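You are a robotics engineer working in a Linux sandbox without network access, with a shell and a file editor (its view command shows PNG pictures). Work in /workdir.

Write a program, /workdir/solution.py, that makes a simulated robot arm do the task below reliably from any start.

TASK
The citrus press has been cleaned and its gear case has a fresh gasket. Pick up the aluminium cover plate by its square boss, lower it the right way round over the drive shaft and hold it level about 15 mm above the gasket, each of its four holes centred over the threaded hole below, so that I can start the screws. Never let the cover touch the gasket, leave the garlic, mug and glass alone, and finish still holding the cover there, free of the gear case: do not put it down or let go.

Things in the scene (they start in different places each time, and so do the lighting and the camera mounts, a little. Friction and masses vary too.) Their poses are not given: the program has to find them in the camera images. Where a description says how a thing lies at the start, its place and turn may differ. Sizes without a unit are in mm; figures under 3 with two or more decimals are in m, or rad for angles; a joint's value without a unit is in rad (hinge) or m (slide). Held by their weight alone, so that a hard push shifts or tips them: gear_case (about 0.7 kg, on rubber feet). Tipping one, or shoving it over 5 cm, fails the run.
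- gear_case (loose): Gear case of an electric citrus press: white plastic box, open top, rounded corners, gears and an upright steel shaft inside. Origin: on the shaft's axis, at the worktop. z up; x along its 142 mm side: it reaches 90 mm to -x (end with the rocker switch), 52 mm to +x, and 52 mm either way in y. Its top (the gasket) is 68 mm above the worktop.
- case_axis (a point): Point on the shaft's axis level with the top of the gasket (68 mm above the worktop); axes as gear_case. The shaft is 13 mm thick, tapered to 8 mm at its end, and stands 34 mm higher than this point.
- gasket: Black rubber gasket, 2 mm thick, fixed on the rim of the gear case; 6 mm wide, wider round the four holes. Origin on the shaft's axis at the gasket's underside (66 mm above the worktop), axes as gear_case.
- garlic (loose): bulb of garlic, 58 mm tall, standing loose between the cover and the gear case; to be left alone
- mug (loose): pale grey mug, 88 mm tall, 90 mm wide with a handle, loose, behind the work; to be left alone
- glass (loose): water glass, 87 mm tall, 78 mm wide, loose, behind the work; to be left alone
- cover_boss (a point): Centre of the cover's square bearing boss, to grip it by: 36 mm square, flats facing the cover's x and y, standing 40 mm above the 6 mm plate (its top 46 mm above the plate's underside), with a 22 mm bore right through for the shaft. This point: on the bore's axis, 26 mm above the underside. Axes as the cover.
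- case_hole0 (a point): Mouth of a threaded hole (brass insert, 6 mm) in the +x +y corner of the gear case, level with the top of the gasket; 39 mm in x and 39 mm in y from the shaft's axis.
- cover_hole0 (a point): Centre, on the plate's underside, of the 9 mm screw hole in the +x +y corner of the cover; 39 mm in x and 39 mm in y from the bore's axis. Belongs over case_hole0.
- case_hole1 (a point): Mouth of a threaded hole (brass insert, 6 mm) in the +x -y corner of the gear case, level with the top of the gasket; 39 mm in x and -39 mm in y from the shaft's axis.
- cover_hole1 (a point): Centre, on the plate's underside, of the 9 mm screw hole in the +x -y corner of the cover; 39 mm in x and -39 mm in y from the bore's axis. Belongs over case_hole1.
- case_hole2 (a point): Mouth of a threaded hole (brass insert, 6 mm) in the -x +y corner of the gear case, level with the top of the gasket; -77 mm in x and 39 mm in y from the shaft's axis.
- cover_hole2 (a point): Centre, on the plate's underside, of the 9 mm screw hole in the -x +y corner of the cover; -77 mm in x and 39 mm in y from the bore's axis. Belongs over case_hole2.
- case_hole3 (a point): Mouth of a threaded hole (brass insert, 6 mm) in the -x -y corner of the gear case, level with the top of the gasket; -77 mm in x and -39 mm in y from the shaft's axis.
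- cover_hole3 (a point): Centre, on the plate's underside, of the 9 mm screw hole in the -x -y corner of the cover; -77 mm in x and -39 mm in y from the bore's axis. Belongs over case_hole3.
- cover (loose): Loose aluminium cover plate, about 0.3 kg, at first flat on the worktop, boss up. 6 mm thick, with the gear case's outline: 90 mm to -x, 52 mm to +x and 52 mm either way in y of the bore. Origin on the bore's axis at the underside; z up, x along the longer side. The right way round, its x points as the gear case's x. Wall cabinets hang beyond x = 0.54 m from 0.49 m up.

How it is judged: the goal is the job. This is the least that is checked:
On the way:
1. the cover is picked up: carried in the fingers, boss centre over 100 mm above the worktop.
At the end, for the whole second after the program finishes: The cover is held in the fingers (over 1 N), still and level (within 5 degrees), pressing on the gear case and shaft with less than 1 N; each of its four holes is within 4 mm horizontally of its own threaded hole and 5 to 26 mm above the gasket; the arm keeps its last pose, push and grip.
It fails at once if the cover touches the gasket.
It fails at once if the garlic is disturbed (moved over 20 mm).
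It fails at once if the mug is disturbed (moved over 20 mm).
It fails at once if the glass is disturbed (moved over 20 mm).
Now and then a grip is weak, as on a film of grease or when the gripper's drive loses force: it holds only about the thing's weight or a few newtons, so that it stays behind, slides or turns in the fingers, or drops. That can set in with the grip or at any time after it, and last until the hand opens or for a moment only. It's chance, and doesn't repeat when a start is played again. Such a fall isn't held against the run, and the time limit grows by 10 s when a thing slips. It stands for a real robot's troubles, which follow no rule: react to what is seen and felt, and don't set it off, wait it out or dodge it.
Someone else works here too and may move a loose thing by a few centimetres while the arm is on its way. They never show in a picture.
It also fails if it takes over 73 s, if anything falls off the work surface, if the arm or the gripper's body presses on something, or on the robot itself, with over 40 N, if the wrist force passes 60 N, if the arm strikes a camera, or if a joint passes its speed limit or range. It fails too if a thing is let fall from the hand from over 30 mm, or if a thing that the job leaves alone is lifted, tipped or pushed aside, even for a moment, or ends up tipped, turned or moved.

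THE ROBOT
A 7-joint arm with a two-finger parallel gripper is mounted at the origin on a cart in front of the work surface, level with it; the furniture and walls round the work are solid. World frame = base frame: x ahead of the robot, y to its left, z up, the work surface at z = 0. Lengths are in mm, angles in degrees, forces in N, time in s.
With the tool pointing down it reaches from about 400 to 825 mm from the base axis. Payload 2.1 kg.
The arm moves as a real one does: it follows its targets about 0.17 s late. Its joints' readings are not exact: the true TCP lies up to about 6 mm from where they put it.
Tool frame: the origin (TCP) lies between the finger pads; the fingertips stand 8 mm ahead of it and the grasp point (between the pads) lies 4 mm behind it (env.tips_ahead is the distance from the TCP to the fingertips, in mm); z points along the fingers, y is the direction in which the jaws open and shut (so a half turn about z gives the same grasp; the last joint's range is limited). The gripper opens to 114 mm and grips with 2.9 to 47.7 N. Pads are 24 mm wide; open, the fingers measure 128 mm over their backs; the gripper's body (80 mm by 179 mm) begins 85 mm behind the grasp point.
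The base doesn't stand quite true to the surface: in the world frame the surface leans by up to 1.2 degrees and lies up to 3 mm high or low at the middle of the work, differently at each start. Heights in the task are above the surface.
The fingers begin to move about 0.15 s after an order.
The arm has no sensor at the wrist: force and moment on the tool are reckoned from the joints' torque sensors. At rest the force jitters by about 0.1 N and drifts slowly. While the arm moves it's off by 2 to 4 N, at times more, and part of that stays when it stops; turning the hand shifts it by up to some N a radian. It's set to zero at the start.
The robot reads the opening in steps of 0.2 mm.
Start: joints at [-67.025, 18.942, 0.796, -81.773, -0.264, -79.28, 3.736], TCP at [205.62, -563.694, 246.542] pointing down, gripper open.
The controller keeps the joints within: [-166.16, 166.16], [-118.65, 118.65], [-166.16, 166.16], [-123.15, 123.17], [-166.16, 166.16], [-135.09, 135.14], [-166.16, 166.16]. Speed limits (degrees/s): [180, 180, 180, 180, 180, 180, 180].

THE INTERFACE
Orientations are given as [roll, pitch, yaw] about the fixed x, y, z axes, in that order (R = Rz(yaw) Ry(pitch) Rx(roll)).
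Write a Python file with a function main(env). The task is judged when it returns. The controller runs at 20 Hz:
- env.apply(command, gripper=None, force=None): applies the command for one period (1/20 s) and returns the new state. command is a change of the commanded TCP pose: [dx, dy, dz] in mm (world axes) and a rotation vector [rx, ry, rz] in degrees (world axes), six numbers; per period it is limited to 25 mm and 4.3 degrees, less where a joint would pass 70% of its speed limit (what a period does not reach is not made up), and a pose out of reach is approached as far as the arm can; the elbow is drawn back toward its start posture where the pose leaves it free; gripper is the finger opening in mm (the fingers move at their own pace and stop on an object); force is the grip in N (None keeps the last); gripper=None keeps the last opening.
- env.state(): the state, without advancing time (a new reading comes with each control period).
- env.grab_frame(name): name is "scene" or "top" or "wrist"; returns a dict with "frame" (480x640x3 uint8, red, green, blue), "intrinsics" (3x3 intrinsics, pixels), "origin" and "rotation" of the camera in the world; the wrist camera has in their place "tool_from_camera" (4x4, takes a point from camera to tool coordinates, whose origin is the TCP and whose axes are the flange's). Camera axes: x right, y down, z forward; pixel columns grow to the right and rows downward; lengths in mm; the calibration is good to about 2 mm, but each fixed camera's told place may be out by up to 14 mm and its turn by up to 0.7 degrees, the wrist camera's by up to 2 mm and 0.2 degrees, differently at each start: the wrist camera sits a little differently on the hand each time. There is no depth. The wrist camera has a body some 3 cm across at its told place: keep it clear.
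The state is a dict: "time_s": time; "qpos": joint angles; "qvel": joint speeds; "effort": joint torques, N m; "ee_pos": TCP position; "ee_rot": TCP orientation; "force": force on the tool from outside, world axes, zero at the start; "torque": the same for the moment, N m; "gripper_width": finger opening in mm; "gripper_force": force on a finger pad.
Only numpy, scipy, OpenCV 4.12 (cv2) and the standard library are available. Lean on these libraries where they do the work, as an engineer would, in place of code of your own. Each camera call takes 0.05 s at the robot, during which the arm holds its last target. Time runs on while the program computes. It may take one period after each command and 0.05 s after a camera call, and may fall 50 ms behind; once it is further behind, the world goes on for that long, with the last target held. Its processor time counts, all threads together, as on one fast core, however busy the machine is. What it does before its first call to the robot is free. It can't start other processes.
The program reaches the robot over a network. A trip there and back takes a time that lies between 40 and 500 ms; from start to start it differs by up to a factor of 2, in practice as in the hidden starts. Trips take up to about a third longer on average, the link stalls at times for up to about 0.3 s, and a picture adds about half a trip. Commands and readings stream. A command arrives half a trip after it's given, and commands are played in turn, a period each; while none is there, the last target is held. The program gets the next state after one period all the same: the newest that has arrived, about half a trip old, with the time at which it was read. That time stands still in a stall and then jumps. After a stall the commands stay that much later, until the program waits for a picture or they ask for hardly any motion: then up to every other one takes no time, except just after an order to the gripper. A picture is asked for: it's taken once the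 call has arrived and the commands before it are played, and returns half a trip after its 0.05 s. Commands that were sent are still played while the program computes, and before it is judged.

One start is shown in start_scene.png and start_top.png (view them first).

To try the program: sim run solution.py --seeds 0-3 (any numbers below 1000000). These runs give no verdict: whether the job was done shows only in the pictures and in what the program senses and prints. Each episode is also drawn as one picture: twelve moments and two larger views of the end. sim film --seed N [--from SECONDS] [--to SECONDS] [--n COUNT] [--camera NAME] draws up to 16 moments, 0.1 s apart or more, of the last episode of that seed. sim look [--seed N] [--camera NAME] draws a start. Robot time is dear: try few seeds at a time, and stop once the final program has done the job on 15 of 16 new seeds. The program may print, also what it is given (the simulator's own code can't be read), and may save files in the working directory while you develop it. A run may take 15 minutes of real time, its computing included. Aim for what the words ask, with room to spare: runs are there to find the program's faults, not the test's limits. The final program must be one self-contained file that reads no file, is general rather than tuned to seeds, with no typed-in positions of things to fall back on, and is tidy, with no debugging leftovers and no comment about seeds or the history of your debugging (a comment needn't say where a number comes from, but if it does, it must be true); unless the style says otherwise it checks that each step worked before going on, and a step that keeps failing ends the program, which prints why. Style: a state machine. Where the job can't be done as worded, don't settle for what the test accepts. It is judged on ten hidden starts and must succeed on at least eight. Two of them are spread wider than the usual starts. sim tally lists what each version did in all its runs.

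View /workdir/start_scene.png

View /workdir/start_top.png

```bash
cd /workdir; ls -la; sim --help; sim run --help; sim look --help; sim film --help; nproc; python3 -c "import cv2,scipy,numpy;print(cv2.__version__,scipy.__version__,numpy.__version__)"
```

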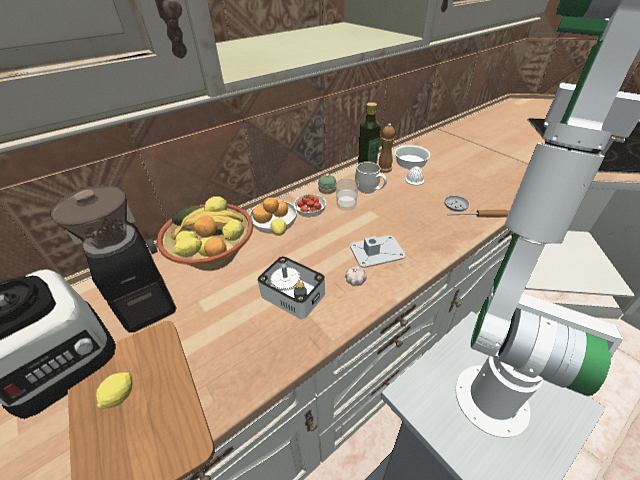

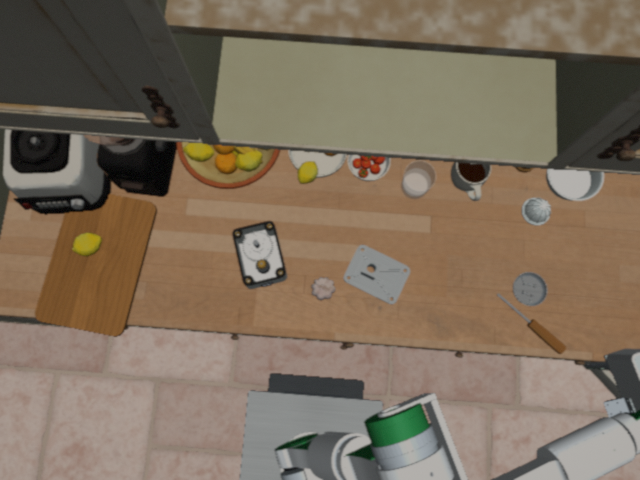

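```text
total 896
drwxr-xr-x  3 agent agent   4096 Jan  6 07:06 .
drwxr-xr-x 23 root  root    4096 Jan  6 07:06 ..
drwxr-xr-x  2 agent agent   4096 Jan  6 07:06 pics
-rw-r--r--  1 agent agent 540197 Jan  1  1970 start_scene.png
-rw-r--r--  1 agent agent 362030 Jan  1  1970 start_top.png
usage: sim [-h] {run,look,film,tally} ...

positional arguments:
  {run,look,film,tally}

options:
  -h, --help            show this help message and exit
usage: sim run [-h] [--seeds SEEDS] [--film] program

positional arguments:
  program

options:
  -h, --help     show this help message and exit
  --seeds SEEDS
  --film
usage: sim look [-h] [--seed SEED] [--camera CAMERA]

options:
  -h, --help       show this help message and exit
  --seed SEED
  --camera CAMERA
usage: sim film [-h] [--seed SEED] [--from START] [--to STOP] [--n N]
                [--camera CAMERA]

options:
  -h, --help       show this help message and exit
  --seed SEED
  --from START
  --to STOP
  --n N
  --camera CAMERA
4
4.12.0 1.16.1 2.3.5
```

```bash
cd /workdir; for s in 1 2 3 4 5 6; do sim look --seed $s --camera top; done; sim look --seed 1 --camera wrist; ls pics; sim tally
```

```text
picture: /workdir/pics/look_1.png
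picture: /workdir/pics/look_2.png
picture: /workdir/pics/look_3.png
picture: /workdir/pics/look_4.png
picture: /workdir/pics/look_5.png
picture: /workdir/pics/look_6.png
picture: /workdir/pics/look_7.png
look_1.png
look_2.png
look_3.png
look_4.png
look_5.png
look_6.png
look_7.png
no runs yet
```

```bash
cd /workdir; python3 -c "
import cv2,numpy as np
I=[cv2.imread(f'pics/look_{i}.png') for i in range(1,8)]
print([i.shape for i in I])
cv2.imwrite('m.png',np.vstack([np.hstack(I[0:3]),np.hstack(I[3:6])]))"
```

View /workdir/m.png

View /workdir/pics/look_7.png

```text
[(480, 640, 3), (480, 640, 3), (480, 640, 3), (480, 640, 3), (480, 640, 3), (480, 640, 3), (480, 640, 3)]
```

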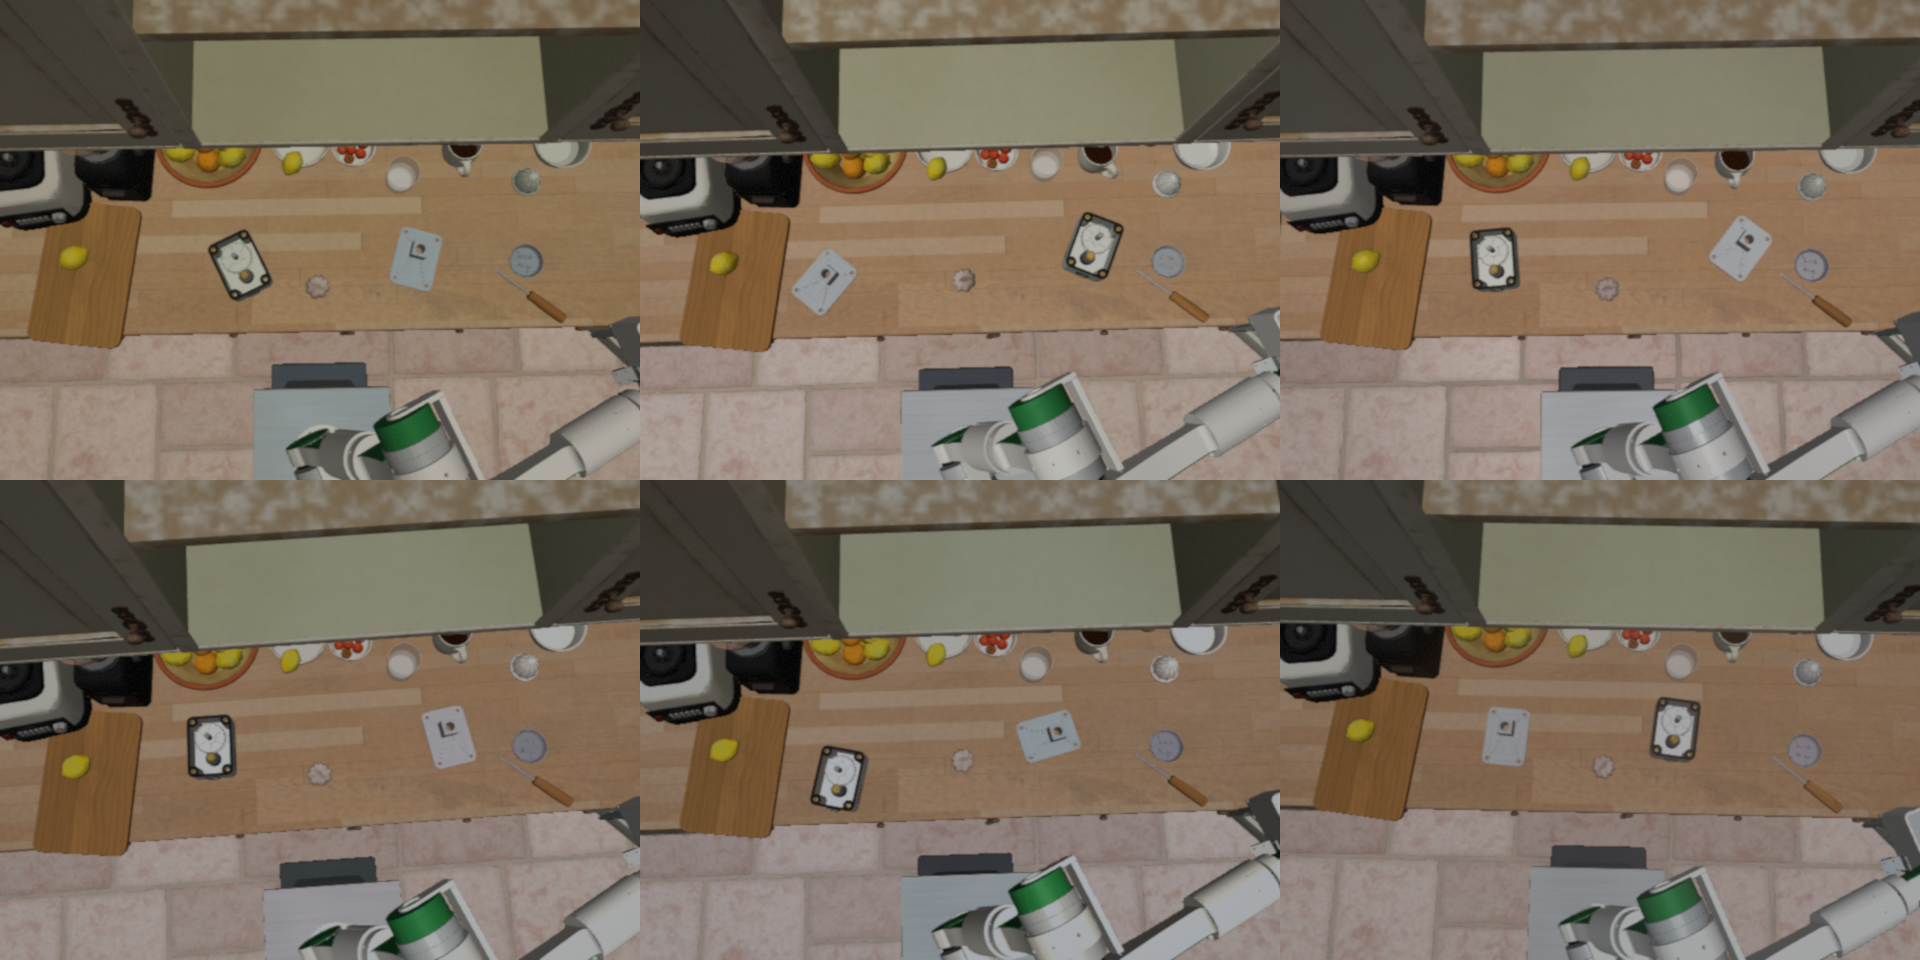

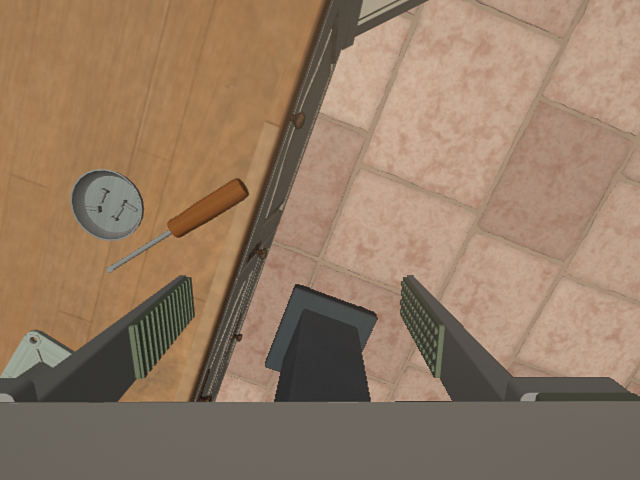

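```bash
cd /workdir; mkdir -p d; cat > p0.py <<'E'
import numpy as np, cv2, pickle, time
def main(env):
    np.set_printoptions(precision=3,suppress=True)
    print(env.state(), env.tips_ahead, [a for a in dir(env) if a[0]!='_'])
    out={}
    for n in ('top','scene','wrist'):
        f=env.grab_frame(n); out[n]=f
        print(n,{k:v for k,v in f.items() if k!='frame'}, env.state()['time_s'])
    pickle.dump(out,open(f'd/p0_{int(time.time()*10)}.pk','wb'))
    for i in range(25):
        s=env.apply([0,0,5 if i<5 else 0,0,0,0]); print(s['time_s'],s['ee_pos'],s['force'])
E
sim run p0.py --seeds 1; ls d
```

```text
seed 1: ran (3.92 s)
  peaks (forces smoothed over 0.04 s; joint_speed as a share of its limit): {'wrist_N': 0.44, 'joint_speed': 0.06}
  printed:
    {'time_s': 0.0, 'qpos': array([-67.103,  18.943,   0.974, -81.782,  -0.003, -79.311,   3.692]), 'qvel': array([-0.449, -0.013,  0.226,  0.197, -0.153,  0.165,  0.08 ]), 'effort': array([  0.459, -23.893,  -0.565,  12.642,  -0.354,  -0.228,   0.031]), 'ee_pos': array([ 207.796, -562.711,  246.207]), 'ee_rot': array([-179.689,    0.053,  -69.873]), 'force': array([0., 0., 0.]), 'torque': array([ 0.003, -0.006,  0.002]), 'gripper_force': 0.0, 'gripper_width': 113.62799999999999} 8.0 ['Unreachable', 'apply', 'grab_frame', 'state', 'tips_ahead']
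    top {'intrinsics': array([[562.006,   0.   , 317.991],
           [  0.   , 562.006, 235.611],
           [  0.   ,   0.   ,   1.   ]]), 'origin': array([ 287.591,   21.719, 1355.382]), 'rotation': array([-171.03 ,    0.021,  -91.075])} 0.2833
    scene {'intrinsics': array([[338.901,   0.   , 326.34 ],
           [  0.   , 338.901, 237.208],
           [  0.   ,   0.   ,   1.   ]]), 'origin': array([-18.581, 447.696, 692.86 ]), 'rotation': array([-132.058,   -0.162, -126.71 ])} 0.6417
    wrist {'intrinsics': array([[345.293,   0.   , 318.349],
           [  0.   , 345.293, 246.519],
           [  0.   ,   0.   ,   1.   ]]), 'tool_from_camera': array([[  -0.001,   -0.971,   -0.237,   69.782],
           [   1.   ,   -0.001,   -0.   ,    9.584],
           [   0.   ,   -0.237,    0.971, -170.991],
           [   0.   ,    0.   ,    0.   ,    1.   ]])} 1.0917
    1.1417 [ 207.483 -562.95   246.327] [-0.337  0.678  0.172]
    1.1917 [ 207.52  -562.946  246.318] [-0.204  0.751  0.245]
    1.225 [ 207.459 -562.968  246.339] [-0.285  0.629  0.564]
    1.2833 [ 207.552 -562.935  246.334] [-0.116  0.821  0.649]
    1.3167 [ 207.523 -562.946  246.319] [-0.15  0.7   0.79]
    1.3667 [ 207.469 -562.964  246.331] [-0.368  0.444  0.92 ]
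    1.4417 [ 207.358 -562.777  247.437] [ 0.04   0.359 -0.264]
    1.4667 [ 207.155 -562.84   248.472] [ 0.071  0.47  -0.676]
    1.525 [ 206.837 -563.056  252.107] [ 0.622  0.483 -0.519]
    1.575 [ 206.731 -563.26   256.038] [ 0.749  1.045 -1.117]
    1.6417 [ 206.433 -563.474  261.819] [-0.038  1.205 -0.29 ]
    1.6917 [ 206.361 -563.729  265.86 ] [ 0.476  0.551 -0.452]
    1.7417 [ 206.229 -563.837  268.582] [-0.176  0.202 -0.281]
    1.7667 [ 206.167 -563.815  269.438] [-0.13   0.216 -0.791]
    1.8167 [ 206.11  -563.703  270.469] [-0.872  0.352 -1.067]
    1.85 [ 205.987 -563.644  270.799] [-0.828  0.442 -0.97 ]
    1.9417 [ 205.856 -563.506  271.225] [-0.272  0.213 -0.639]
    1.9917 [ 205.793 -563.507  271.333] [-0.456  0.437 -0.526]
    2.0333 [ 205.738 -563.52   271.375] [-0.22   0.442 -0.471]
    2.0833 [ 205.751 -563.529  271.42 ] [-0.339  0.475 -0.672]
    2.1417 [ 205.705 -563.559  271.445] [-0.487  0.498 -0.627]
    2.1917 [ 205.683 -563.583  271.474] [-0.583  0.302 -0.742]
    2.2417 [ 205.675 -563.612  271.483] [-0.348  0.214 -0.66 ]
    2.2917 [ 205.655 -563.632  271.492] [-0.268  0.502 -0.711]
    2.3417 [ 205.616 -563.653  271.492] [-0.68   0.452 -0.873]
seed 1 drawn, picture: /workdir/pics/film_1_1.png
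1 run
p0_17992192962.pk
```

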